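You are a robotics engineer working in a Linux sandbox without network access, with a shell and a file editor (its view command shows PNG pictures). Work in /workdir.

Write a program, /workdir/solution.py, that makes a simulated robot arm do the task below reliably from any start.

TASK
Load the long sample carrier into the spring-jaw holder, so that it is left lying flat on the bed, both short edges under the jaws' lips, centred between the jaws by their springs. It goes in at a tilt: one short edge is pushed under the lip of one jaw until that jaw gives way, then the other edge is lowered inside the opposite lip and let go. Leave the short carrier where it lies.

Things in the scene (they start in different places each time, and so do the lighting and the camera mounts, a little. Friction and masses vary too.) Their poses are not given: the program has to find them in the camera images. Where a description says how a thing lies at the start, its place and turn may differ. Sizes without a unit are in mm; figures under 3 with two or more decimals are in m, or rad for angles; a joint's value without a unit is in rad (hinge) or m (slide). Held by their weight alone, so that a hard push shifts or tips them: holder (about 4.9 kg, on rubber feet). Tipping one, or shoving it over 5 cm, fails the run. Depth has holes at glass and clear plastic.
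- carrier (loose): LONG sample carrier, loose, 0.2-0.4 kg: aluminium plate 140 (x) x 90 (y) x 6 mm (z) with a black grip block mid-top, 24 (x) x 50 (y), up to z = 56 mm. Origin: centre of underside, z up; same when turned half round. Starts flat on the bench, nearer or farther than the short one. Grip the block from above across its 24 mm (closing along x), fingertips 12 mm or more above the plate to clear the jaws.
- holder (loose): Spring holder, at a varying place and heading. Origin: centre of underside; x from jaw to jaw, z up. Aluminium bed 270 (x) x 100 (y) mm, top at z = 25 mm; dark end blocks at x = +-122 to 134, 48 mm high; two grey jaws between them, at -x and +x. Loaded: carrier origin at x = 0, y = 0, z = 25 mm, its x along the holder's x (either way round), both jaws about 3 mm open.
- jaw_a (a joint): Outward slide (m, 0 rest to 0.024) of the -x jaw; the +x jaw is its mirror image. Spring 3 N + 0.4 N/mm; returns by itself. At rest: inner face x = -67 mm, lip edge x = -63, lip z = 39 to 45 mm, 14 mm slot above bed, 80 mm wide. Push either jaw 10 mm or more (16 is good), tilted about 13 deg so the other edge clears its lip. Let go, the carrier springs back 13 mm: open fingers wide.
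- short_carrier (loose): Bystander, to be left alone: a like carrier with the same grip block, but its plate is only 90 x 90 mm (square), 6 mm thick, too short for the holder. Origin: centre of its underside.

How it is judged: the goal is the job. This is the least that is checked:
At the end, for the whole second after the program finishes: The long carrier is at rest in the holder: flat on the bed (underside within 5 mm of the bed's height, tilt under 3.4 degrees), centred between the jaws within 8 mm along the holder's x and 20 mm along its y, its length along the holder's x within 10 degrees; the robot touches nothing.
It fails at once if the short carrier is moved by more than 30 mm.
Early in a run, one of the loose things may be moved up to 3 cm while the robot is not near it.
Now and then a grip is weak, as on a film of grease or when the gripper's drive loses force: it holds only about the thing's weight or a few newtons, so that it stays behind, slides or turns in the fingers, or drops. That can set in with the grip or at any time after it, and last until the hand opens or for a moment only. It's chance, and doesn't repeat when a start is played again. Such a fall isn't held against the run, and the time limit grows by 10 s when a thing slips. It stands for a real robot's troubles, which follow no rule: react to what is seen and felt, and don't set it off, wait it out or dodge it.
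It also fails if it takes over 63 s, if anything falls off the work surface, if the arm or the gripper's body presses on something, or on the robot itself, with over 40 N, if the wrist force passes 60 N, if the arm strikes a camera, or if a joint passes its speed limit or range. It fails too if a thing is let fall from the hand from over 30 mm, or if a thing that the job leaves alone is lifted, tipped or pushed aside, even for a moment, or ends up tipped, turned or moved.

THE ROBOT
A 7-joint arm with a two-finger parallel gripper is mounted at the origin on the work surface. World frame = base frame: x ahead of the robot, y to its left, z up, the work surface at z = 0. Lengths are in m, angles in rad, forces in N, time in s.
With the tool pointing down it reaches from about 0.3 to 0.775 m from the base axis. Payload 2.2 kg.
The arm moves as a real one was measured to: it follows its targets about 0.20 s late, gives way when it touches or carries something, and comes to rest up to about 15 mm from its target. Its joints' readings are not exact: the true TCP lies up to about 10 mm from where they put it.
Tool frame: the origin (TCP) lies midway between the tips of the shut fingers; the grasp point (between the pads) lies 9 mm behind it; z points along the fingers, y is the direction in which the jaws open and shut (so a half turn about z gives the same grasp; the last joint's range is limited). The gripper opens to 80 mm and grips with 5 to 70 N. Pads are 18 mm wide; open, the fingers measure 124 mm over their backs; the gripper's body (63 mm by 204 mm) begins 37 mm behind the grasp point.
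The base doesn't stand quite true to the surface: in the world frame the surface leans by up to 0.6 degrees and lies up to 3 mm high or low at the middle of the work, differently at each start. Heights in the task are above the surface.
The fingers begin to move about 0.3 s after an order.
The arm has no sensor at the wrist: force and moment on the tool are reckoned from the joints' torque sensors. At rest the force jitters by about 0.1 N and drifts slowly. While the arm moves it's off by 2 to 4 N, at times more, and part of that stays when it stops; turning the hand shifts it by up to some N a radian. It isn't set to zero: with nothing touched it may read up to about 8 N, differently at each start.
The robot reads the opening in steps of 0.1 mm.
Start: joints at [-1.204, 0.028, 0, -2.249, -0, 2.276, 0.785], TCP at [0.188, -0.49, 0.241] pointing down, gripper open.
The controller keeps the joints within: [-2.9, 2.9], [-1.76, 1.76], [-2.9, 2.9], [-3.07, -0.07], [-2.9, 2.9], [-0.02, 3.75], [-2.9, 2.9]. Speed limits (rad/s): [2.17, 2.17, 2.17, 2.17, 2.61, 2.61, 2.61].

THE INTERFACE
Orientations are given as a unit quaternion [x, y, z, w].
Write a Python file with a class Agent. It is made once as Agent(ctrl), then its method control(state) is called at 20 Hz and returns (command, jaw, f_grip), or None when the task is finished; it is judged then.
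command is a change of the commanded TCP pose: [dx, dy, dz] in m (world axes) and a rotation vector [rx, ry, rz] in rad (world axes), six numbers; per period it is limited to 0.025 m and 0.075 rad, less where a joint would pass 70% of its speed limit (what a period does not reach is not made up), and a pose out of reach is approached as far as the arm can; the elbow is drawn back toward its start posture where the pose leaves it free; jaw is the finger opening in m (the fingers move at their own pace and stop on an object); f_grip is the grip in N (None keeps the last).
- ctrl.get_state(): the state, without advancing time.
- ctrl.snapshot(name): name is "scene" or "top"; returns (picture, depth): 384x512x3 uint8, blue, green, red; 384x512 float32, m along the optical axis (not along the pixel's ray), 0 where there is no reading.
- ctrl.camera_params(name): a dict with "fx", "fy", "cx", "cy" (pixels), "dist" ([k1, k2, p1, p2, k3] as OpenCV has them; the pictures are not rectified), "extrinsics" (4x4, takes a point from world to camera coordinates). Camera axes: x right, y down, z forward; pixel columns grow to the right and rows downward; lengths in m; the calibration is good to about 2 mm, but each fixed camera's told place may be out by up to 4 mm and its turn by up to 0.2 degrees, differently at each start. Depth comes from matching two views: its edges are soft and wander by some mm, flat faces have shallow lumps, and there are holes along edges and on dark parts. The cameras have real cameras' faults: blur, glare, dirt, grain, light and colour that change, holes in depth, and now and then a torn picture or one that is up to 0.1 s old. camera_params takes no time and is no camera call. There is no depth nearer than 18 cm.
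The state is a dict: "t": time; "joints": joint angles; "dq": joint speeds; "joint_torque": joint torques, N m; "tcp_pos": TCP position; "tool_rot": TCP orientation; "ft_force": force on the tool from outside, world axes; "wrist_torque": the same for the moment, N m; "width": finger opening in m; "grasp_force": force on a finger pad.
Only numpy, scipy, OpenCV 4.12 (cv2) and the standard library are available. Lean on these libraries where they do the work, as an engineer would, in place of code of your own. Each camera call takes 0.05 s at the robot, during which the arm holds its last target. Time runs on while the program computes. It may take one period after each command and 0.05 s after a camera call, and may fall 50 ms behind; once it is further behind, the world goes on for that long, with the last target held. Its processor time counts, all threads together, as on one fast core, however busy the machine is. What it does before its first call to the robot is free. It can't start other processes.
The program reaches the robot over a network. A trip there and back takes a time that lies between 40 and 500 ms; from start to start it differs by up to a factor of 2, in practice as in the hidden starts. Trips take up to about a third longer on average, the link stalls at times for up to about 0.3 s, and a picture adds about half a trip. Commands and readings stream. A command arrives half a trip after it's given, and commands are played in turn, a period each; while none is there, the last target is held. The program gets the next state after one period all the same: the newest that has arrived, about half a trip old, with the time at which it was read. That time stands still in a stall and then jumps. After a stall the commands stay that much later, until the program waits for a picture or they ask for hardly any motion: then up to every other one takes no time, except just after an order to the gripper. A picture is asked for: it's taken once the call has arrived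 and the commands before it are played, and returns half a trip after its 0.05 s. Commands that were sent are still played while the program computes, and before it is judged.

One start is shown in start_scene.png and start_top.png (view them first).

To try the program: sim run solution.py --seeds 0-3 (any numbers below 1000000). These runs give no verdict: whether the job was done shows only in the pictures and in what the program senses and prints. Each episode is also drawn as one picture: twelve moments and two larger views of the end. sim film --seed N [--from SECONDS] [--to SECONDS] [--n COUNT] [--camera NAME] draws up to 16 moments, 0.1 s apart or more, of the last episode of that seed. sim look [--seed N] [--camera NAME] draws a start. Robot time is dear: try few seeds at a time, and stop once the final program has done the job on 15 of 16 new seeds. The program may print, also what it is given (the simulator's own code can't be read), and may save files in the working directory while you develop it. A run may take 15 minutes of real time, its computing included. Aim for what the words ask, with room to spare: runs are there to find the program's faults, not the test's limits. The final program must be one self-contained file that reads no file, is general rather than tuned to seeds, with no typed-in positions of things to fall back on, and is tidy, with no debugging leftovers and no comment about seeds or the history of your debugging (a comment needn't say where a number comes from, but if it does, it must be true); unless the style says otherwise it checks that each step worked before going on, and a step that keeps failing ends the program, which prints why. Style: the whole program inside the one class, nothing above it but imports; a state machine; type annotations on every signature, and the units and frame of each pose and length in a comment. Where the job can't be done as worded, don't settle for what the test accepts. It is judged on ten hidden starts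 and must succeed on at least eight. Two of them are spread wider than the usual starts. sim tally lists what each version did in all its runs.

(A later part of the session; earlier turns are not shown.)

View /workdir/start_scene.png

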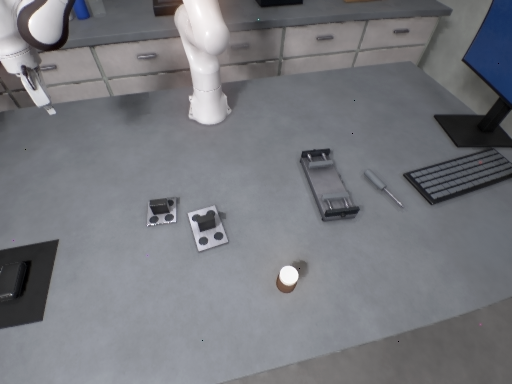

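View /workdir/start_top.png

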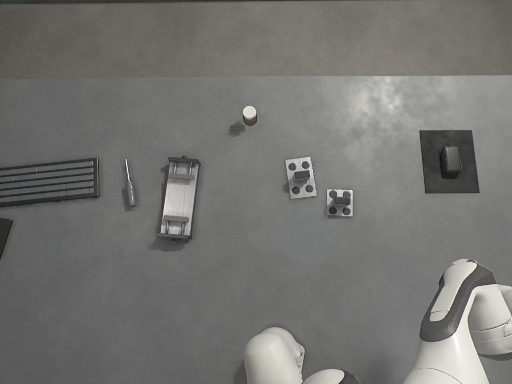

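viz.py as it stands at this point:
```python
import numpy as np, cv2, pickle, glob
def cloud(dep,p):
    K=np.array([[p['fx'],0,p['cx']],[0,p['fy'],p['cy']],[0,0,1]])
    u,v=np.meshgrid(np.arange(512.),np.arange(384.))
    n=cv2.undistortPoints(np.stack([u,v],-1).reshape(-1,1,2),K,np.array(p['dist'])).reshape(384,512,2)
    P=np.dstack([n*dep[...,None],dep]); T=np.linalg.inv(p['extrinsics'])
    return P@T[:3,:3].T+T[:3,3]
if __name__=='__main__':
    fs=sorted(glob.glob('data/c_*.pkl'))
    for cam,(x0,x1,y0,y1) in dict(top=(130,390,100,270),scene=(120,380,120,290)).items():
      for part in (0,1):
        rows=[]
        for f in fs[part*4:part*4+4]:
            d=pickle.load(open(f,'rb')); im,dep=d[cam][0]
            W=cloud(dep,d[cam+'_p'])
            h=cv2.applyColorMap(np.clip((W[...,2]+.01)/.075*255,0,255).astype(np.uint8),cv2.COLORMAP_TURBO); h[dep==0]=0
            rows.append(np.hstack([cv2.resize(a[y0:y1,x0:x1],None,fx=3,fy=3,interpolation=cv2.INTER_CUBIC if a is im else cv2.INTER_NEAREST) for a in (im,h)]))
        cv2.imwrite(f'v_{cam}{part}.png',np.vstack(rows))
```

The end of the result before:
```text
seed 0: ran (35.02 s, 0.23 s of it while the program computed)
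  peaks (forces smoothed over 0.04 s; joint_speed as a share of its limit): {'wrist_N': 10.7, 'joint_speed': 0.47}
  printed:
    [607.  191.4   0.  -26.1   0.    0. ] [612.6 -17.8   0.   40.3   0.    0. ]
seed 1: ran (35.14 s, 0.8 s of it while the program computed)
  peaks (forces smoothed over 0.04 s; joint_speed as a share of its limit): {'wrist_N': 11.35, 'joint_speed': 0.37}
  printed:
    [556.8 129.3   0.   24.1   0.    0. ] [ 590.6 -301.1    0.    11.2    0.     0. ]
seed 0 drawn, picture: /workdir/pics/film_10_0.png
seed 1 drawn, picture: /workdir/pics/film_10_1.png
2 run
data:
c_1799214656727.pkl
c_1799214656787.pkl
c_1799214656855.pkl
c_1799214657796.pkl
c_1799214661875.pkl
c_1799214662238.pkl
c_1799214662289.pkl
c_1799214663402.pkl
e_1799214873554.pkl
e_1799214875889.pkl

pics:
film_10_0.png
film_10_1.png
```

```bash
cd /workdir; cat > an2.py <<'E'
from viz import *
np.set_printoptions(suppress=True,linewidth=200,precision=1,floatmode='fixed')
rows=[]
for f in sorted(glob.glob('data/e_*.pkl')):
    log,pics,ps,pt=pickle.load(open(f,'rb'));print(f)
    k=np.r_[[1000]*3,[57.3]*3]
    for i,(tag,s,c,m) in enumerate(log):
        if i%5==0 or tag=='close' and i%2: print('%-6s%6.2f'%(tag,s['t']),c[:3]*1000,(m-c)*k,s['ft_force'],round(s['width']*1000,1),round(s['grasp_force'],1))
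    for j in (1,2,4,5,7,8):
        tag,fr,top,m=pics[j];im,dep=fr[0];W=cloud(dep,ps)
        q=ps['extrinsics']@np.r_[m[:3],1];u=int(ps['fx']*q[0]/q[2]+ps['cx']);v=int(ps['fy']*q[1]/q[2]+ps['cy'])
        h=cv2.applyColorMap(np.clip((W[...,2]-m[2]+.06)/.16*255,0,255).astype(np.uint8),cv2.COLORMAP_TURBO); h[dep==0]=0
        rows.append(np.hstack([cv2.resize(a[v-50:v+40,u-45:u+45],None,fx=3.5,fy=3.5,interpolation=0) for a in (im,h)]))
cv2.imwrite('o.png',np.vstack([np.hstack(rows[i:i+3]) for i in range(0,12,3)]))
E
python3 an2.py
```

View /workdir/o.png

View /workdir/pics/film_10_0.png

```text
data/e_1799214873554.pkl
hover   0.00 [ 188.6 -490.1  241.1] [-0.2 -0.1  0.1  0.0  0.0 -0.1] [-0.2 -2.2 -0.6] 80.5 0.0
hover   0.97 [ 197.0 -486.1  238.4] [-8.5 -4.0  2.8  0.0 -0.0 -3.7] [-0.6 -1.9 -0.4] 80.5 0.0
hover   1.23 [ 217.0 -476.8  231.8] [-21.7 -10.5   8.6  -0.1   0.0 -10.0] [-1.7 -2.2  0.5] 80.1 0.0
hover   1.47 [ 247.3 -462.5  222.0] [-34.4 -15.4  13.8  -0.5   0.1 -15.8] [-0.4 -2.4 -0.4] 79.9 0.0
hover   1.73 [ 286.1 -444.3  209.3] [-44.1 -19.5  17.5  -0.6   0.3 -20.7] [ 0.1 -1.0 -0.0] 79.9 0.0
hover   1.98 [ 331.1 -423.1  194.6] [-53.1 -22.9  20.9  -0.3   0.6 -24.7] [ 0.1 -0.6 -0.0] 79.9 0.0
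hover   2.23 [ 379.6 -400.3  178.8] [-59.2 -21.0  21.6   0.1   0.8 -27.1] [1.0 1.9 0.1] 79.9 0.0
hover   2.48 [ 428.7 -377.2  162.8] [-63.9 -18.1  22.5   0.3   0.6 -27.8] [ 0.2  3.0 -0.6] 79.9 0.0
hover   2.73 [ 475.5 -355.2  147.5] [-63.6 -16.6  23.3   0.3   0.4 -26.8] [-1.4  2.9 -0.7] 79.9 0.0
hover   2.98 [ 517.1 -335.7  134.0] [-59.3 -14.0  21.9   0.4   0.4 -24.4] [-1.2  4.3 -0.2] 79.9 0.0
hover   3.23 [ 551.0 -319.7  122.9] [-50.4 -10.5  18.6   0.5  -0.0 -20.5] [-2.4  5.2 -0.1] 79.9 0.0
hover   3.48 [ 575.3 -308.3  115.0] [-37.7  -6.2  13.5   0.4  -0.7 -15.5] [-2.8  5.9  0.5] 79.9 0.0
hover   3.73 [ 588.4 -302.1  110.7] [-23.2  -0.4   7.6   0.4  -1.0  -9.6] [-4.0  5.4 -0.6] 79.9 0.0
hover   3.98 [ 590.6 -301.1  110.0] [-7.8  6.3  2.5  0.6 -1.2 -3.6] [-5.5  4.3 -0.5] 79.9 0.0
hover   4.22 [ 590.6 -301.1  110.0] [-2.3  5.6 -0.5  0.1 -0.9 -1.2] [-4.8  5.0 -0.5] 79.9 0.0
hover   4.47 [ 590.6 -301.1  110.0] [-2.5  2.7 -1.3 -0.6 -0.5 -0.6] [-4.8  4.8 -0.5] 79.9 0.0
hover   4.72 [ 590.6 -301.1  110.0] [-2.5  1.9 -2.1 -0.8 -0.2 -0.4] [-4.6  6.0 -0.1] 79.9 0.0
hover   4.97 [ 590.6 -301.1  110.0] [-2.2  1.8 -2.8 -0.8 -0.1 -0.4] [-4.1  5.1  0.7] 79.9 0.0
step0   5.82 [ 594.6 -301.1  110.0] [-5.8  1.5 -3.5 -0.7 -0.0 -0.3] [-4.7  5.3  1.4] 79.9 0.0
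step0   6.07 [ 594.6 -301.1  110.0] [-3.6  1.4 -1.9 -0.9 -0.2 -0.4] [-3.9  5.2 -0.4] 79.9 0.0
step0   6.32 [ 596.6 -301.1  110.0] [-4.4  1.9 -1.6 -0.9 -0.2 -0.4] [-6.3  5.4 -1.0] 79.9 0.0
step0   6.57 [ 598.6 -301.1  110.0] [-5.8  1.6 -1.5 -0.9 -0.2 -0.4] [-4.7  5.8 -1.2] 79.9 0.0
step0   6.82 [ 598.6 -301.1  110.0] [-3.2  2.1 -0.2 -1.0 -0.2 -0.4] [-4.6  5.3 -0.7] 79.9 0.0
step0   7.07 [ 602.6 -301.1  110.0] [-7.2  1.9 -0.5 -1.0 -0.2 -0.4] [-4.0  4.7 -0.6] 79.9 0.0
step0   7.32 [ 602.6 -301.1  110.0] [-4.2  2.0 -0.1 -1.0 -0.2 -0.4] [-5.7  4.7 -0.0] 79.9 0.0
back    7.57 [ 596.6 -301.1  110.0] [ 2.8  2.0 -0.5 -1.0 -0.2 -0.4] [-6.1  4.9  0.0] 79.9 0.0
back    7.82 [ 590.6 -301.1  110.0] [ 8.1  0.8 -0.9 -0.9 -0.2 -0.4] [-4.3  5.2  0.5] 79.9 0.0
back    8.07 [ 590.6 -301.1  110.0] [ 4.3 -2.4 -2.9 -0.8  0.0 -0.4] [-3.3  5.6  0.8] 79.9 0.0
step1   8.32 [ 590.6 -299.1  110.0] [ 4.3 -4.1 -3.1 -0.7  0.0 -0.4] [-3.3  5.0  0.7] 79.9 0.0
step1   8.57 [ 590.6 -297.1  110.0] [ 4.6 -4.9 -3.4 -0.7  0.1 -0.3] [-3.9  4.1  0.5] 79.9 0.0
step1   8.82 [ 590.6 -297.1  110.0] [ 5.2 -1.7 -4.3 -0.6  0.2 -0.2] [-4.2  4.3  0.2] 79.9 0.0
step1   9.07 [ 590.6 -293.1  110.0] [ 5.0 -6.0 -4.4 -0.6  0.2 -0.3] [-3.9  4.2 -0.1] 79.9 0.0
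step1   9.32 [ 590.6 -293.1  110.0] [ 5.5 -2.9 -5.4 -0.5  0.3 -0.2] [-4.3  4.9  0.1] 79.9 0.0
step1   9.57 [ 590.6 -289.1  110.0] [ 5.7 -6.0 -5.6 -0.5  0.3 -0.2] [-3.9  3.7 -0.1] 79.9 0.0
step1   9.82 [ 590.6 -289.1  110.0] [ 5.6 -4.8 -6.1 -0.4  0.4 -0.2] [-4.9  3.7  0.2] 79.9 0.0
step1  10.07 [ 590.6 -289.1  110.0] [ 6.1 -2.1 -6.6 -0.4  0.4 -0.1] [-4.1  3.2 -0.7] 79.9 0.0
back   10.32 [ 590.6 -301.1  110.0] [ 5.8  9.3 -6.4 -0.4  0.4 -0.2] [-3.5  4.0 -0.4] 79.9 0.0
back   10.57 [ 590.6 -301.1  110.0] [ 1.9  1.6 -6.6 -0.6  0.6 -0.3] [-3.6  5.9 -1.0] 79.9 0.0
back   10.82 [ 590.6 -301.1  110.0] [ 1.2  0.2 -6.6 -0.6  0.6 -0.3] [-2.6  5.7 -0.7] 79.9 0.0
step2  11.07 [ 590.6 -301.1  114.0] [  1.2   0.3 -10.6  -0.6   0.6  -0.3] [-2.2  5.8 -1.0] 79.9 0.0
step2  11.32 [ 590.6 -301.1  114.0] [ 2.1 -0.1 -7.9 -0.7  0.4 -0.3] [-3.4  5.1 -1.3] 79.9 0.0
step2  11.57 [ 590.6 -301.1  118.0] [  2.5  -0.2 -10.7  -0.7   0.3  -0.3] [-3.2  4.8 -1.4] 79.9 0.0
step2  11.82 [ 590.6 -301.1  118.0] [ 2.7 -0.5 -9.6 -0.8  0.2 -0.3] [-4.4  4.3 -1.9] 79.9 0.0
step2  12.07 [ 590.6 -301.1  118.0] [ 3.4 -1.0 -7.1 -0.9  0.0 -0.3] [-3.8  4.0 -1.3] 79.9 0.0
step2  12.32 [ 590.6 -301.1  122.0] [  3.4  -1.2 -10.9  -0.9   0.0  -0.3] [-3.9  4.3 -1.6] 79.9 0.0
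step2  12.57 [ 590.6 -301.1  122.0] [ 4.0 -1.6 -7.9 -1.0 -0.1 -0.3] [-4.3  5.6 -0.6] 79.9 0.0
back   12.82 [ 590.6 -301.1  111.8] [ 4.0 -1.7  3.0 -1.0 -0.2 -0.4] [-4.8  5.9 -0.9] 79.9 0.0
back   13.07 [ 590.6 -301.1  110.0] [ 3.3 -1.5  3.9 -0.9 -0.1 -0.4] [-3.9  5.4 -0.3] 79.9 0.0
back   13.32 [ 590.6 -301.1  110.0] [ 1.8 -0.8  0.3 -0.7  0.2 -0.4] [-3.1  5.4  0.8] 79.9 0.0
down   13.57 [ 590.5 -301.1  108.6] [ 1.8 -0.7  1.5 -0.7  0.2 -0.4] [-2.7  5.1  1.0] 79.9 0.0
down   13.82 [ 590.2 -301.0   93.8] [ 2.0 -0.8 16.0 -0.7  0.2 -0.4] [-2.1  5.0  0.6] 79.9 0.0
down   14.07 [ 589.7 -300.8   68.5] [ 0.3  0.2 32.0 -0.3  0.7 -0.4] [-4.3  4.6  1.2] 79.9 0.0
down   14.32 [ 589.1 -300.5   43.2] [-0.7  0.9 33.5 -0.1  0.8 -0.3] [-3.8  5.0  0.8] 79.9 0.0
down   14.57 [ 588.8 -300.4   28.4] [-2.9  2.1 20.5  0.0  0.9 -0.3] [-3.2  4.6  0.4] 79.9 0.0
down   14.82 [ 588.8 -300.4   27.0] [-5.2  3.3  3.5  0.1  0.9 -0.3] [-3.5  4.9  0.9] 79.9 0.0
down   15.07 [ 588.8 -300.4   27.0] [-5.6  3.4  0.0  0.1  0.9 -0.3] [-4.1  4.4  0.8] 79.9 0.0
down   15.32 [ 588.8 -300.4   27.0] [-5.1  3.3  0.4  0.1  0.8 -0.3] [-4.2  4.4  0.0] 79.9 0.0
close  16.14 [ 588.8 -300.4   27.0] [-5.1  3.2  0.4  0.1  0.8 -0.3] [-4.5  4.2 -0.1] 79.9 0.0
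close  16.24 [ 588.8 -300.4   27.0] [-5.1  3.2  0.4  0.1  0.8 -0.3] [-4.6  4.2  0.1] 79.9 0.0
close  16.34 [ 588.8 -300.4   27.0] [-5.1  3.2  0.4  0.1  0.8 -0.3] [-4.5  4.2 -0.0] 79.9 0.0
close  16.39 [ 588.8 -300.4   27.0] [-5.1  3.2  0.4  0.1  0.8 -0.3] [-4.6  4.2 -0.0] 79.9 0.0
close  16.44 [ 588.8 -300.4   27.0] [-5.1  3.2  0.4  0.1  0.8 -0.3] [-4.5  4.2  0.0] 79.9 0.0
close  16.54 [ 588.8 -300.4   27.0] [-5.1  3.2  0.4  0.1  0.8 -0.3] [-4.6  4.2  0.1] 73.8 0.0
close  16.64 [ 588.8 -300.4   27.0] [-5.1  3.2  0.4  0.1  0.8 -0.3] [-4.6  4.3  0.1] 64.3 0.0
close  16.74 [ 588.8 -300.4   27.0] [-5.2  3.2  0.4  0.1  0.9 -0.3] [-4.6  4.3  0.2] 54.3 0.0
close  16.84 [ 588.8 -300.4   27.0] [-5.2  3.2  0.4  0.1  0.9 -0.3] [-4.7  4.2  0.1] 44.4 0.0
close  16.89 [ 588.8 -300.4   27.0] [-5.1  3.2  0.4  0.1  0.8 -0.3] [-3.1  4.5 -0.4] 39.3 0.6
close  16.94 [ 588.8 -300.4   27.0] [-4.9  3.3  0.5  0.1  0.8 -0.3] [-4.4  4.3 -0.4] 34.3 0.2
close  17.04 [ 588.8 -300.4   27.0] [-4.7  3.6  0.5  0.1  0.8 -0.3] [-4.4  4.0 -0.0] 24.4 0.2
close  17.14 [ 588.8 -300.4   27.0] [-4.7  3.6  0.5  0.1  0.8 -0.3] [-4.9  4.4 -0.5] 23.7 59.8
close  17.24 [ 588.8 -300.4   27.0] [-4.7  3.6  0.5  0.1  0.8 -0.3] [-4.8  4.7 -0.4] 23.7 59.8
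close  17.34 [ 588.8 -300.4   27.0] [-4.7  3.6  0.5  0.1  0.8 -0.3] [-4.9  4.6 -0.4] 23.7 59.8
close  17.39 [ 588.8 -300.4   27.0] [-4.7  3.6  0.5  0.1  0.8 -0.3] [-4.8  4.6 -0.3] 23.7 59.8
close  17.44 [ 588.8 -300.4   27.0] [-4.7  3.6  0.5  0.1  0.8 -0.3] [-4.8  4.6 -0.3] 23.7 59.8
close  17.54 [ 588.8 -300.4   27.0] [-4.7  3.6  0.5  0.1  0.8 -0.3] [-4.9  4.6 -0.3] 23.7 59.8
close  17.64 [ 588.8 -300.4   27.0] [-4.7  3.6  0.5  0.1  0.8 -0.3] [-4.8  4.6 -0.4] 23.7 59.8
lift   18.51 [ 588.8 -300.4   40.2] [ -4.7   3.6 -12.6   0.1   0.8  -0.3] [-4.9  4.6 -0.2] 23.7 59.8
lift   18.76 [ 588.8 -300.4   72.0] [ -4.0   3.0 -43.7  -0.0   0.7  -0.3] [-3.9  4.4 -4.6] 23.7 59.8
lift   19.01 [ 588.8 -300.4  103.8] [  0.6   0.1 -57.1  -0.5   0.2  -0.3] [-4.6  4.3 -6.7] 23.7 59.8
lift   19.26 [ 588.8 -300.4  117.0] [  3.9  -2.0 -33.1  -0.7   0.1  -0.4] [-2.6  4.5 -5.3] 23.7 59.8
lift   19.51 [ 588.8 -300.4  117.0] [  4.9  -2.4 -11.3  -0.8   0.0  -0.4] [-3.9  4.7 -4.5] 23.7 59.8
lift   19.76 [ 588.8 -300.4  117.0] [  4.3  -2.0 -10.8  -0.7   0.1  -0.4] [-4.6  4.2 -5.3] 23.7 59.8
lift   20.01 [ 588.8 -300.4  117.0] [  4.1  -1.9 -11.0  -0.7   0.1  -0.4] [-4.1  3.7 -5.2] 23.7 59.8
over   20.83 [ 588.5 -289.7  116.8] [  4.4 -12.6 -10.9  -0.7   0.5  -0.7] [-4.2  3.3 -5.1] 23.7 59.8
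over   21.08 [ 587.2 -247.9  116.2] [  5.5 -48.9 -12.1  -0.5   2.0  -1.6] [-3.3  2.5 -3.7] 23.7 59.8
over   21.33 [ 585.0 -180.9  115.1] [  9.5 -82.3 -14.0   0.0   3.6  -1.6] [-4.7  2.8 -4.5] 23.7 59.8
over   21.58 [582.5 -98.6 113.8] [ 14.7 -98.7 -14.4   0.2   4.2  -1.5] [-3.2  2.4 -4.3] 23.7 59.8
over   21.83 [579.8 -13.8 112.4] [ 15.5 -98.9 -14.0   0.3   4.3  -1.5] [-3.9  3.8 -3.3] 23.7 59.8
over   22.08 [577.5  60.7 111.2] [ 12.1 -85.2 -13.1   0.3   4.0  -1.2] [-5.2  2.6 -3.8] 23.7 59.8
over   22.33 [575.8 113.6 110.4] [  7.2 -60.0 -12.4   0.4   3.2  -0.7] [-4.5  4.3 -4.2] 23.7 59.8
over   22.58 [575.1 136.8 110.0] [  2.6 -26.1 -11.1   0.7   2.1  -0.1] [-5.2  4.0 -3.7] 23.7 59.8
over   22.83 [575.1 137.5 110.0] [-0.4  1.9 -9.1  0.9  1.2  0.6] [-4.5  3.2 -4.5] 23.7 59.8
over   23.08 [575.1 137.5 110.0] [ 0.0  1.5 -9.1  0.7  1.2  0.5] [-5.1  5.9 -3.3] 23.7 59.8
over   23.33 [575.1 137.5 110.0] [ 0.5 -0.7 -9.3  0.6  1.2  0.4] [-4.8  4.7 -3.8] 23.7 59.8
over   23.58 [575.1 137.5 110.0] [ 0.3 -0.2 -9.5  0.5  1.2  0.5] [-4.7  5.3 -4.0] 23.7 59.8
low    24.43 [575.0 137.5 106.3] [ 0.4 -0.5 -6.0  0.4  1.4  0.7] [-4.7  4.9 -4.2] 23.7 59.8
low    24.68 [574.9 137.6  95.1] [ 0.5 -1.0  4.9  0.4  1.8  0.9] [-4.6  5.3 -3.4] 23.7 59.8
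low    24.93 [574.7 137.7  86.0] [-1.3 -1.5  7.4  0.2  1.7  1.2] [-4.0  4.6 -3.5] 23.7 59.8
low    25.18 [574.7 137.7  85.0] [-2.3 -1.6 -3.1  0.1  1.4  1.2] [-5.1  4.3 -2.0] 23.7 59.8
low    25.43 [574.7 137.7  85.0] [-2.6 -1.7 -6.9  0.0  1.3  1.2] [-5.1  4.3 -3.1] 23.7 59.8
low    25.68 [574.7 137.7  85.0] [-2.4 -1.8 -6.9 -0.0  1.3  1.2] [-4.8  4.5 -3.5] 23.7 59.8
touch  26.52 [574.7 137.7  84.8] [-2.5 -1.7 -6.8 -0.0  1.3  1.2] [-4.8  4.2 -3.9] 23.7 59.8
touch  26.77 [574.7 137.7  83.2] [-2.5 -1.8 -5.1 -0.0  1.3  1.1] [-4.8  4.0 -3.6] 23.7 59.8
touch  27.02 [574.7 137.7  79.8] [-2.5 -1.7 -1.9 -0.0  1.3  1.1] [-4.8  4.2 -3.9] 23.7 59.8
touch  27.27 [574.7 137.7  75.4] [-2.6 -1.7  1.3 -0.0  1.3  1.0] [-4.7  4.1 -4.2] 23.7 59.8
touch  27.52 [574.7 137.7  70.5] [-3.2 -1.8  2.4  0.0  1.3  1.0] [-5.8  4.1 -3.0] 23.7 59.8
touch  27.77 [574.7 137.7  66.0] [-3.6 -1.8  3.2  0.0  1.2  0.9] [-5.6  4.3  2.3] 23.7 59.7
touch  28.02 [574.7 137.7  62.4] [-3.2 -1.8  6.9 -0.0  1.1  0.9] [-5.6  4.4  2.8] 23.7 59.7
touch  28.27 [574.7 137.7  60.3] [-2.9 -1.7  8.8 -0.0  1.0  0.9] [-5.4  3.6  4.3] 23.7 59.8
touch  28.52 [574.7 137.7  60.0] [-2.7 -1.6  9.1 -0.0  0.9  0.8] [-5.9  3.4  5.5] 23.7 59.8
touch  28.77 [574.7 137.7  60.0] [-2.6 -1.6  9.1 -0.0  0.9  0.8] [-6.1  3.1  5.5] 23.7 59.8
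touch  29.02 [574.7 137.7  60.0] [-2.6 -1.6  9.1 -0.0  0.9  0.8] [-6.0  3.5  5.6] 23.7 59.8
push   29.27 [574.7 137.7  60.0] [-2.5 -1.6  9.1 -0.0  0.9  0.8] [-5.9  3.7  5.5] 23.7 59.8
push   30.10 [573.1 137.0  60.0] [-1.0 -0.9  9.1 -0.0  0.9  0.8] [-6.2  3.5  5.7] 23.7 59.8
push   30.35 [569.5 135.3  60.0] [ 2.7  0.6  9.1 -0.0  0.9  0.7] [-6.3  3.9  5.6] 23.7 59.8
push   30.60 [564.1 132.9  60.0] [ 7.9  2.9  9.0 -0.0  0.7  0.6] [-6.0  4.5  8.4] 23.7 59.8
push   30.85 [557.6 130.0  60.0] [14.2  5.6  9.4 -0.1  0.3  0.5] [-4.7  4.7 10.4] 23.7 59.8
push   31.10 [550.5 126.8  60.0] [20.3  8.3 10.3 -0.2 -0.4  0.4] [-2.7  5.6  8.6] 23.7 59.8
push   31.35 [543.5 123.7  60.0] [23.0  9.8 10.6 -0.3 -0.7  0.3] [-1.8  4.8  9.0] 23.7 59.8
push   31.60 [537.3 121.0  60.0] [22.4  9.0 10.6 -0.4 -0.7  0.1] [-2.9  6.2  9.9] 23.7 59.8
push   31.85 [532.6 118.8  60.0] [25.1 10.3 11.5 -0.5 -1.3  0.1] [0.3 7.3 8.1] 23.7 59.7
push   32.10 [529.8 117.6  60.0] [25.3 10.3 11.8 -0.5 -1.6 -0.1] [2.1 7.2 6.6] 23.7 59.8
push   32.35 [529.1 117.3  60.0] [24.1  9.8 12.0 -0.5 -1.8 -0.1] [2.1 7.7 7.2] 23.7 59.8
push   32.60 [529.1 117.3  60.0] [23.4  9.6 12.2 -0.5 -1.9 -0.1] [2.1 7.6 7.0] 23.7 59.8
push   32.85 [529.1 117.3  60.0] [23.4  9.6 12.2 -0.5 -1.9 -0.1] [2.2 7.6 7.2] 23.7 59.8
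push   33.10 [529.1 117.3  60.0] [23.4  9.5 12.2 -0.5 -1.9 -0.1] [2.1 7.6 7.2] 23.7 59.8
data/e_1799214875889.pkl
hover   0.00 [ 188.7 -489.9  241.1] [-0.3 -0.3  0.1  0.0  0.0 -0.1] [ 1.4  1.4 -2.2] 80.5 0.0
hover   0.87 [ 197.6 -480.0  238.4] [ -9.0 -10.1   2.8   0.0   0.0  -4.3] [ 1.2  0.8 -2.0] 80.5 0.0
hover   1.11 [ 218.6 -456.6  231.8] [-22.8 -28.4   7.0  -0.3   0.0 -11.8] [-0.6  0.8 -3.3] 80.1 0.0
hover   1.37 [ 250.5 -421.0  222.0] [-32.7 -45.0   7.1  -1.1   0.2 -18.0] [-1.7  1.1 -3.0] 79.9 0.0
hover   1.62 [ 291.5 -375.4  209.3] [-41.1 -58.0   9.0  -1.2   0.4 -23.2] [-2.1 -0.3 -1.6] 79.9 0.0
hover   1.87 [ 338.9 -322.6  194.6] [-47.8 -65.6  12.2  -1.1   0.5 -27.1] [-4.9  0.6 -3.4] 79.9 0.0
hover   2.12 [ 390.1 -265.6  178.8] [-52.8 -68.2  15.0  -0.9   0.5 -30.1] [-6.6 -2.2 -2.6] 79.9 0.0
hover   2.37 [ 441.9 -207.9  162.8] [-57.4 -65.1  21.5  -0.4   0.3 -33.1] [-6.8 -4.4 -3.0] 79.9 0.0
hover   2.61 [ 491.2 -153.0  147.5] [-63.7 -59.2  22.5   0.1   0.3 -35.8] [-6.3 -5.8 -2.2] 79.9 0.0
hover   2.87 [ 535.0 -104.2  134.0] [-61.3 -50.6  22.0   0.0   0.1 -34.3] [-6.1 -8.3 -2.6] 79.9 0.0
hover   3.12 [570.8 -64.3 122.9] [-53.5 -42.0  20.0   0.1  -0.1 -30.4] [-5.1 -9.0 -2.8] 79.9 0.0
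hover   3.37 [596.4 -35.8 115.0] [-40.6 -29.9  14.8   0.2  -0.8 -24.9] [ -3.1 -10.8  -2.9] 79.9 0.0
hover   3.62 [610.3 -20.4 110.7] [-26.0 -14.6   8.5   0.3  -1.1 -18.4] [ -2.0 -11.4  -3.4] 79.9 0.0
hover   3.87 [612.6 -17.8 110.0] [-10.6   1.4   3.0   0.6  -1.2 -11.8] [-1.8 -9.9 -3.2] 79.9 0.0
hover   4.12 [612.6 -17.8 110.0] [-4.1  3.6 -0.5  0.2 -1.0 -9.2] [-0.6 -9.9 -2.4] 79.9 0.0
hover   4.37 [612.6 -17.8 110.0] [-3.1  0.7 -1.6 -0.5 -0.6 -8.6] [-1.6 -9.3 -3.8] 79.9 0.0
hover   4.61 [612.6 -17.8 110.0] [-2.7 -0.1 -2.6 -0.7 -0.3 -8.4] [-1.2 -8.9 -1.9] 79.9 0.0
hover   4.87 [612.6 -17.8 110.0] [-2.3 -0.1 -3.5 -0.7 -0.2 -8.4] [-1.2 -9.5 -2.1] 79.9 0.0
step0   5.70 [616.6 -17.8 110.0] [-5.6 -0.1 -4.5 -0.7 -0.0 -8.3] [-1.2 -9.7 -2.2] 79.9 0.0
step0   5.95 [616.6 -17.8 110.0] [-3.5 -0.6 -3.0 -0.8 -0.2 -8.4] [ -0.5 -10.0  -3.4] 79.9 0.0
step0   6.20 [618.6 -17.8 110.0] [-4.3 -0.4 -2.7 -0.8 -0.2 -8.4] [-0.6 -9.0 -3.6] 79.9 0.0
step0   6.45 [620.6 -17.8 110.0] [-5.5 -0.4 -2.6 -0.8 -0.2 -8.4] [-1.1 -9.1 -3.2] 79.9 0.0
step0   6.70 [620.6 -17.8 110.0] [-3.1 -0.5 -0.8 -1.0 -0.4 -8.4] [-1.1 -8.6 -3.5] 79.9 0.0
step0   6.95 [624.6 -17.8 110.0] [-7.0 -0.5 -1.1 -1.0 -0.3 -8.4] [-1.8 -8.6 -3.1] 79.9 0.0
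step0   7.19 [624.6 -17.8 110.0] [-4.4 -0.6 -0.2 -1.0 -0.4 -8.4] [-1.0 -8.7 -3.2] 79.9 0.0
back    7.45 [618.6 -17.8 110.0] [ 2.6 -0.6 -0.5 -1.0 -0.3 -8.4] [ -0.5 -10.3  -3.9] 79.9 0.0
back    7.70 [612.6 -17.8 110.0] [ 8.3 -0.6 -0.9 -0.9 -0.3 -8.4] [ 0.4 -9.2 -3.2] 79.9 0.0
back    7.94 [612.6 -17.8 110.0] [ 5.4 -0.7 -3.5 -0.7 -0.0 -8.3] [ 0.7 -9.7 -2.7] 79.9 0.0
step1   8.20 [612.6 -15.8 110.0] [ 5.2 -2.7 -3.9 -0.7  0.0 -8.3] [ 0.9 -9.6 -1.8] 79.9 0.0
step1   8.45 [612.6 -13.8 110.0] [ 5.1 -3.8 -4.1 -0.7  0.1 -8.3] [ 0.3 -9.9 -1.5] 79.9 0.0
step1   8.70 [612.6 -13.8 110.0] [ 5.1 -0.2 -4.3 -0.6  0.1 -8.2] [ -0.4 -10.7  -2.5] 79.9 0.0
step1   8.95 [612.6  -9.8 110.0] [ 5.0 -4.5 -4.4 -0.6  0.1 -8.3] [ -0.6 -10.7  -2.4] 79.9 0.0
step1   9.20 [612.6  -9.8 110.0] [ 5.1 -1.2 -4.5 -0.6  0.1 -8.2] [  0.1 -11.1  -2.0] 79.9 0.0
step1   9.45 [612.6  -5.8 110.0] [ 5.0 -4.3 -4.6 -0.6  0.1 -8.2] [ -0.2 -10.8  -2.3] 79.9 0.0
step1   9.70 [612.6  -5.8 110.0] [ 5.0 -3.5 -4.6 -0.6  0.1 -8.2] [  0.1 -12.1  -3.0] 79.9 0.0
step1   9.94 [612.6  -5.8 110.0] [ 5.0 -0.3 -4.7 -0.6  0.1 -8.1] [ -0.1 -11.5  -1.5] 79.9 0.0
back   10.20 [612.6 -17.8 110.0] [ 5.0 11.3 -4.8 -0.6  0.2 -8.2] [  0.1 -10.8  -2.1] 79.9 0.0
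back   10.45 [612.6 -17.8 110.0] [ 4.8  3.5 -4.9 -0.8  0.3 -8.3] [-0.2 -7.6 -3.2] 79.9 0.0
back   10.70 [612.6 -17.8 110.0] [ 4.7 -0.5 -5.0 -0.8  0.3 -8.3] [ 0.3 -8.3 -2.2] 79.9 0.0
step2  10.95 [612.6 -17.8 114.0] [ 4.7 -0.4 -9.0 -0.8  0.3 -8.3] [-0.1 -8.1 -2.2] 79.9 0.0
step2  11.20 [612.6 -17.8 114.0] [ 5.0 -0.3 -8.1 -0.8  0.2 -8.3] [-0.8 -8.7 -3.8] 79.9 0.0
step2  11.45 [612.6 -17.8 118.0] [  5.4  -0.3 -11.0  -0.8   0.1  -8.3] [-1.2 -9.0 -4.2] 79.9 0.0
step2  11.70 [612.6 -17.8 118.0] [  5.6  -0.6 -10.5  -0.8   0.0  -8.3] [-0.4 -8.9 -4.2] 79.9 0.0
step2  11.94 [612.6 -17.8 118.0] [ 6.7 -0.9 -7.4 -0.9 -0.2 -8.3] [ 0.6 -9.1 -4.2] 79.9 0.0
step2  12.20 [612.6 -17.8 122.0] [  6.7  -0.9 -11.0  -0.9  -0.2  -8.3] [ 0.3 -9.4 -4.8] 79.9 0.0
step2  12.45 [612.6 -17.8 122.0] [ 6.7 -0.9 -7.8 -0.9 -0.2 -8.3] [-0.4 -9.3 -4.5] 79.9 0.0
back   12.70 [612.6 -17.8 111.8] [ 6.8 -0.9  3.2 -0.9 -0.2 -8.3] [ 0.7 -9.1 -4.2] 79.9 0.0
back   12.95 [612.6 -17.8 110.0] [ 4.9 -0.9  3.3 -0.8 -0.0 -8.4] [  0.9 -10.6  -2.7] 79.9 0.0
back   13.20 [612.6 -17.8 110.0] [ 2.0 -0.8  0.3 -0.6  0.3 -8.3] [ 0.7 -9.6 -1.7] 79.9 0.0
down   13.45 [612.5 -17.8 108.6] [ 2.1 -0.9  1.7 -0.6  0.3 -8.3] [ 0.1 -9.6 -1.8] 79.9 0.0
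down   13.70 [612.2 -17.6  93.8] [ 2.3 -1.0 16.2 -0.6  0.3 -8.3] [  0.4 -10.0  -1.7] 79.9 0.0
down   13.95 [611.5 -17.4  68.5] [ 0.7 -0.9 32.3 -0.3  0.7 -8.3] [-1.3 -9.1 -0.5] 79.9 0.0
down   14.20 [610.9 -17.1  43.2] [-0.5 -0.7 33.8 -0.2  0.8 -8.3] [-0.8 -9.5 -2.0] 79.9 0.0
down   14.45 [610.6 -17.0  28.4] [-3.1 -0.4 21.0 -0.0  0.8 -8.3] [-0.3 -9.7 -1.5] 79.9 0.0
down   14.70 [610.5 -17.0  27.0] [-5.9 -0.1  3.9  0.1  0.8 -8.3] [-0.2 -9.6 -2.2] 79.9 0.0
down   14.95 [610.5 -17.0  27.0] [-6.4 -0.1  0.2  0.1  0.8 -8.3] [ 0.3 -9.7 -1.6] 79.9 0.0
down   15.20 [610.5 -17.0  27.0] [-5.6 -0.1  0.8  0.0  0.8 -8.3] [ -1.1 -10.2  -1.4] 79.9 0.0
close  15.98 [610.5 -17.0  27.0] [-5.6 -0.1  0.8 -0.0  0.8 -8.3] [ -1.0 -10.1  -1.7] 79.9 0.0
close  16.08 [610.5 -17.0  27.0] [-5.6 -0.1  0.8 -0.0  0.8 -8.3] [ -1.0 -10.2  -1.7] 79.9 0.0
close  16.18 [610.5 -17.0  27.0] [-5.6 -0.1  0.8 -0.0  0.8 -8.3] [ -1.0 -10.2  -1.7] 79.9 0.0
close  16.23 [610.5 -17.0  27.0] [-5.6 -0.1  0.8 -0.0  0.8 -8.3] [ -1.0 -10.1  -1.6] 79.9 0.0
close  16.28 [610.5 -17.0  27.0] [-5.6 -0.1  0.8 -0.0  0.8 -8.3] [ -1.1 -10.1  -1.7] 79.9 0.0
close  16.38 [610.5 -17.0  27.0] [-5.6 -0.1  0.8 -0.0  0.8 -8.3] [ -1.2 -10.1  -1.6] 74.6 0.0
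close  16.40 [610.5 -17.0  27.0] [-5.6 -0.1  0.8 -0.0  0.8 -8.3] [ -1.2 -10.2  -1.6] 73.1 0.0
close  16.58 [610.5 -17.0  27.0] [-5.6 -0.1  0.8 -0.0  0.8 -8.3] [ -1.0 -10.1  -1.7] 55.2 0.0
close  16.68 [610.5 -17.0  27.0] [-5.6 -0.1  0.8 -0.0  0.8 -8.3] [ -0.9 -10.0  -2.0] 45.2 0.0
close  16.73 [610.5 -17.0  27.0] [-5.5 -0.0  0.9 -0.0  0.7 -8.3] [-0.8 -9.7 -2.1] 40.2 0.2
close  16.78 [610.5 -17.0  27.0] [-5.5  0.1  0.9 -0.0  0.7 -8.3] [-0.7 -9.9 -2.9] 35.1 0.1
close  16.88 [610.5 -17.0  27.0] [-5.5  0.2  0.9 -0.0  0.7 -8.3] [ -0.6 -10.1  -1.9] 25.5 48.1
close  16.98 [610.5 -17.0  27.0] [-5.4  0.2  0.9 -0.0  0.7 -8.3] [ -0.3 -10.5  -3.1] 25.2 54.7
close  17.08 [610.5 -17.0  27.0] [-5.4  0.2  0.9 -0.0  0.7 -8.3] [ -0.4 -10.5  -2.9] 25.2 54.7
close  17.18 [610.5 -17.0  27.0] [-5.4  0.2  0.9 -0.0  0.7 -8.3] [ -0.5 -10.6  -3.0] 25.2 54.7
close  17.23 [610.5 -17.0  27.0] [-5.4  0.2  0.9 -0.0  0.7 -8.3] [ -0.5 -10.6  -2.9] 25.2 54.7
close  17.28 [610.5 -17.0  27.0] [-5.4  0.2  0.9 -0.0  0.7 -8.3] [ -0.4 -10.5  -3.0] 25.2 54.7
close  17.38 [610.5 -17.0  27.0] [-5.4  0.2  0.9 -0.0  0.7 -8.3] [ -0.5 -10.7  -3.0] 25.2 54.7
close  17.48 [610.5 -17.0  27.0] [-5.4  0.2  0.9 -0.0  0.7 -8.3] [ -0.5 -10.8  -3.1] 25.2 54.7
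lift   18.31 [610.5 -17.0  40.2] [ -5.4   0.2 -12.3  -0.0   0.7  -8.3] [ -0.6 -10.8  -3.1] 25.2 54.7
lift   18.56 [610.5 -17.0  72.0] [ -3.9  -0.0 -42.8  -0.1   0.6  -8.3] [ -1.4 -10.0  -5.5] 25.2 54.6
lift   18.81 [610.5 -17.0 103.8] [  1.7  -0.6 -54.7  -0.6   0.0  -8.3] [ 0.3 -9.5 -7.2] 25.2 54.6
lift   19.06 [610.5 -17.0 117.0] [  5.6  -1.0 -30.9  -0.8  -0.0  -8.3] [  0.3 -10.0  -6.4] 25.2 54.6
lift   19.31 [610.5 -17.0 117.0] [ 6.7 -0.9 -9.2 -0.9 -0.1 -8.4] [-1.3 -9.7 -6.6] 25.2 54.6
lift   19.56 [610.5 -17.0 117.0] [ 5.9 -0.8 -8.6 -0.8 -0.0 -8.4] [ 1.2 -8.9 -5.4] 25.2 54.6
lift   19.81 [610.5 -17.0 117.0] [ 5.5 -0.8 -8.9 -0.8  0.0 -8.3] [ 0.9 -8.8 -4.5] 25.2 54.6
over   20.59 [610.9 -12.1 116.8] [ 5.1 -5.7 -8.8 -0.8  0.4 -6.7] [ 1.1 -8.8 -4.5] 25.2 54.6
over   20.84 [612.3   6.9 116.2] [  3.7 -22.1  -8.2  -0.4   1.6  -0.8] [ -0.0 -11.6  -5.1] 25.2 54.6
over   21.09 [614.5  37.5 115.1] [  1.5 -36.9  -7.6   0.2   3.3   4.7] [ -0.3 -11.8  -5.5] 25.2 54.6
over   21.34 [617.2  75.0 113.8] [  1.7 -43.7  -7.6   0.3   4.0   8.1] [ -1.0 -11.0  -4.7] 25.2 54.6
over   21.59 [620.0 113.6 112.4] [  1.1 -44.6  -7.2   0.3   4.2   9.1] [ -2.0 -10.7  -6.2] 25.2 54.6
over   21.84 [622.4 147.6 111.2] [ -1.6 -38.2  -4.4   1.0   4.0   7.2] [-4.1 -9.2 -6.3] 25.2 54.6
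over   22.09 [624.2 171.7 110.4] [ -6.1 -26.0  -1.7   1.8   3.7   3.0] [-4.7 -8.6 -5.8] 25.2 54.6
over   22.15 [624.9 182.3 110.0] [ -8.1 -29.8  -1.7   1.8   4.1   4.2] [-4.0 -7.9 -4.9] 25.2 54.6
over   22.59 [625.0 182.6 110.0] [-9.4 -7.4 -3.7  2.0  2.3 -5.0] [-6.2 -7.8 -5.7] 25.2 54.6
over   22.84 [625.0 182.6 110.0] [-7.5 -1.5 -3.7  2.3  1.5 -7.5] [-5.8 -6.9 -4.6] 25.2 54.6
over   23.09 [625.0 182.6 110.0] [-7.2 -0.1 -4.3  2.2  1.3 -7.8] [-5.2 -9.1 -4.7] 25.2 54.6
over   23.34 [625.0 182.6 110.0] [-7.0 -0.3 -4.1  2.1  1.1 -7.9] [-5.7 -7.5 -5.4] 25.2 54.6
low    24.48 [626.0 182.6 106.3] [-7.5 -1.1 -0.7  2.3  1.0 -9.0] [-5.3 -7.7 -5.9] 25.2 54.6
low    24.73 [629.1 182.8  95.1] [-10.9  -1.1   9.3   2.9   1.3 -11.9] [-6.8 -6.6 -4.2] 25.2 54.6
low    24.98 [631.7 182.9  86.0] [-12.8  -1.3   9.9   2.7   1.3 -12.9] [-4.9 -7.0 -4.4] 25.2 54.6
low    25.23 [631.9 182.9  85.0] [-10.6  -1.4  -0.6   2.1   0.9 -10.5] [-5.9 -7.1 -4.6] 25.2 54.6
low    25.48 [631.9 182.9  85.0] [-8.8 -1.3 -4.2  1.9  0.8 -9.7] [-5.2 -7.0 -4.0] 25.2 54.6
low    25.73 [631.9 182.9  85.0] [-8.0 -0.8 -3.6  1.9  0.7 -9.6] [-5.6 -7.3 -3.7] 25.2 54.6
touch  26.50 [631.9 182.9  84.8] [-7.9 -0.9 -3.6  1.9  0.7 -9.4] [-5.9 -7.7 -3.7] 25.2 54.6
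touch  26.75 [631.9 182.9  83.2] [-7.9 -0.9 -2.0  1.9  0.7 -9.4] [-5.6 -8.0 -4.0] 25.2 54.6
touch  26.92 [631.9 182.9  79.8] [-8.0 -0.9  1.2  1.9  0.7 -9.4] [-5.8 -8.1 -4.2] 25.2 54.6
touch  27.25 [631.9 182.9  75.4] [-8.4 -1.2  3.6  1.8  0.8 -9.3] [-4.4 -6.3 -4.8] 25.2 54.6
touch  27.50 [631.9 182.9  70.5] [-8.6 -1.2  6.7  1.8  0.8 -9.2] [-4.7 -6.2 -4.0] 25.2 54.6
touch  27.75 [631.9 182.9  66.0] [-8.5 -1.4  7.3  1.8  0.8 -9.1] [-5.7 -7.5 -1.4] 25.2 54.6
touch  28.00 [631.9 182.9  62.4] [-7.5 -1.1 10.7  1.9  0.7 -9.1] [-7.1 -7.3 -0.1] 25.2 54.7
touch  28.25 [631.9 182.9  60.3] [-6.8 -0.8 12.4  2.1  0.6 -9.1] [-6.8 -7.3  1.2] 25.2 54.8
touch  28.42 [631.9 182.9  60.0] [-6.5 -0.7 12.6  2.2  0.6 -9.1] [-6.5 -7.5  3.0] 25.2 54.9
touch  28.75 [631.9 182.9  60.0] [-6.0 -0.5 12.4  2.2  0.5 -9.1] [-6.1 -7.3  3.7] 25.2 55.0
touch  29.00 [631.9 182.9  60.0] [-5.9 -0.4 12.4  2.3  0.5 -9.1] [-6.3 -7.5  4.0] 25.2 55.0
push   29.25 [631.9 182.9  60.0] [-5.8 -0.5 12.4  2.3  0.5 -9.1] [-6.5 -7.7  3.9] 25.2 55.0
push   30.02 [630.4 183.7  60.0] [-4.3 -1.2 12.4  2.3  0.5 -9.1] [-6.3 -7.6  4.0] 25.2 55.0
push   30.15 [626.8 185.4  60.0] [-0.7 -2.9 12.4  2.3  0.5 -9.0] [-6.2 -7.8  4.2] 25.2 55.0
push   30.52 [621.5 188.0  60.0] [ 4.6 -5.2 12.5  2.2  0.4 -8.9] [-5.5 -8.6  4.1] 25.2 55.1
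push   30.77 [615.1 191.2  60.0] [11.2 -7.8 12.7  2.3  0.3 -8.7] [-5.4 -8.8  4.3] 25.2 55.0
push   31.02 [608.1 194.6  60.0] [18.1 -9.1 12.7  2.4  0.2 -8.4] [ -3.9 -10.2   4.5] 25.2 54.7
push   31.27 [601.2 198.0  60.0] [23.0 -7.6 12.1  2.7  0.0 -8.4] [ -2.6 -10.1   6.5] 24.9 55.5
push   31.52 [595.2 200.9  60.0] [24.6 -4.7 12.1  3.0 -0.1 -8.5] [-2.7 -8.9  6.3] 24.9 55.3
push   31.77 [590.5 203.2  60.0] [24.4 -4.1 12.1  3.2 -0.2 -8.7] [ 0.0 -9.4  5.4] 24.6 55.5
push   32.02 [587.7 204.6  60.0] [25.5 -5.1 12.4  3.4 -0.6 -8.9] [ 2.0 -9.4  5.7] 24.6 55.4
push   32.27 [587.0 204.9  60.0] [23.8 -4.5 12.7  3.5 -0.7 -9.0] [  2.2 -10.3   5.3] 24.6 55.3
push   32.52 [587.0 204.9  60.0] [22.5 -4.0 12.8  3.5 -0.8 -9.1] [  2.2 -10.5   4.1] 24.6 55.2
push   32.77 [587.0 204.9  60.0] [22.2 -3.9 12.8  3.5 -0.8 -9.2] [  2.4 -11.0   4.7] 24.6 55.2
push   33.02 [587.0 204.9  60.0] [22.2 -3.9 12.8  3.5 -0.8 -9.2] [  2.2 -10.9   4.8] 24.6 55.2
```

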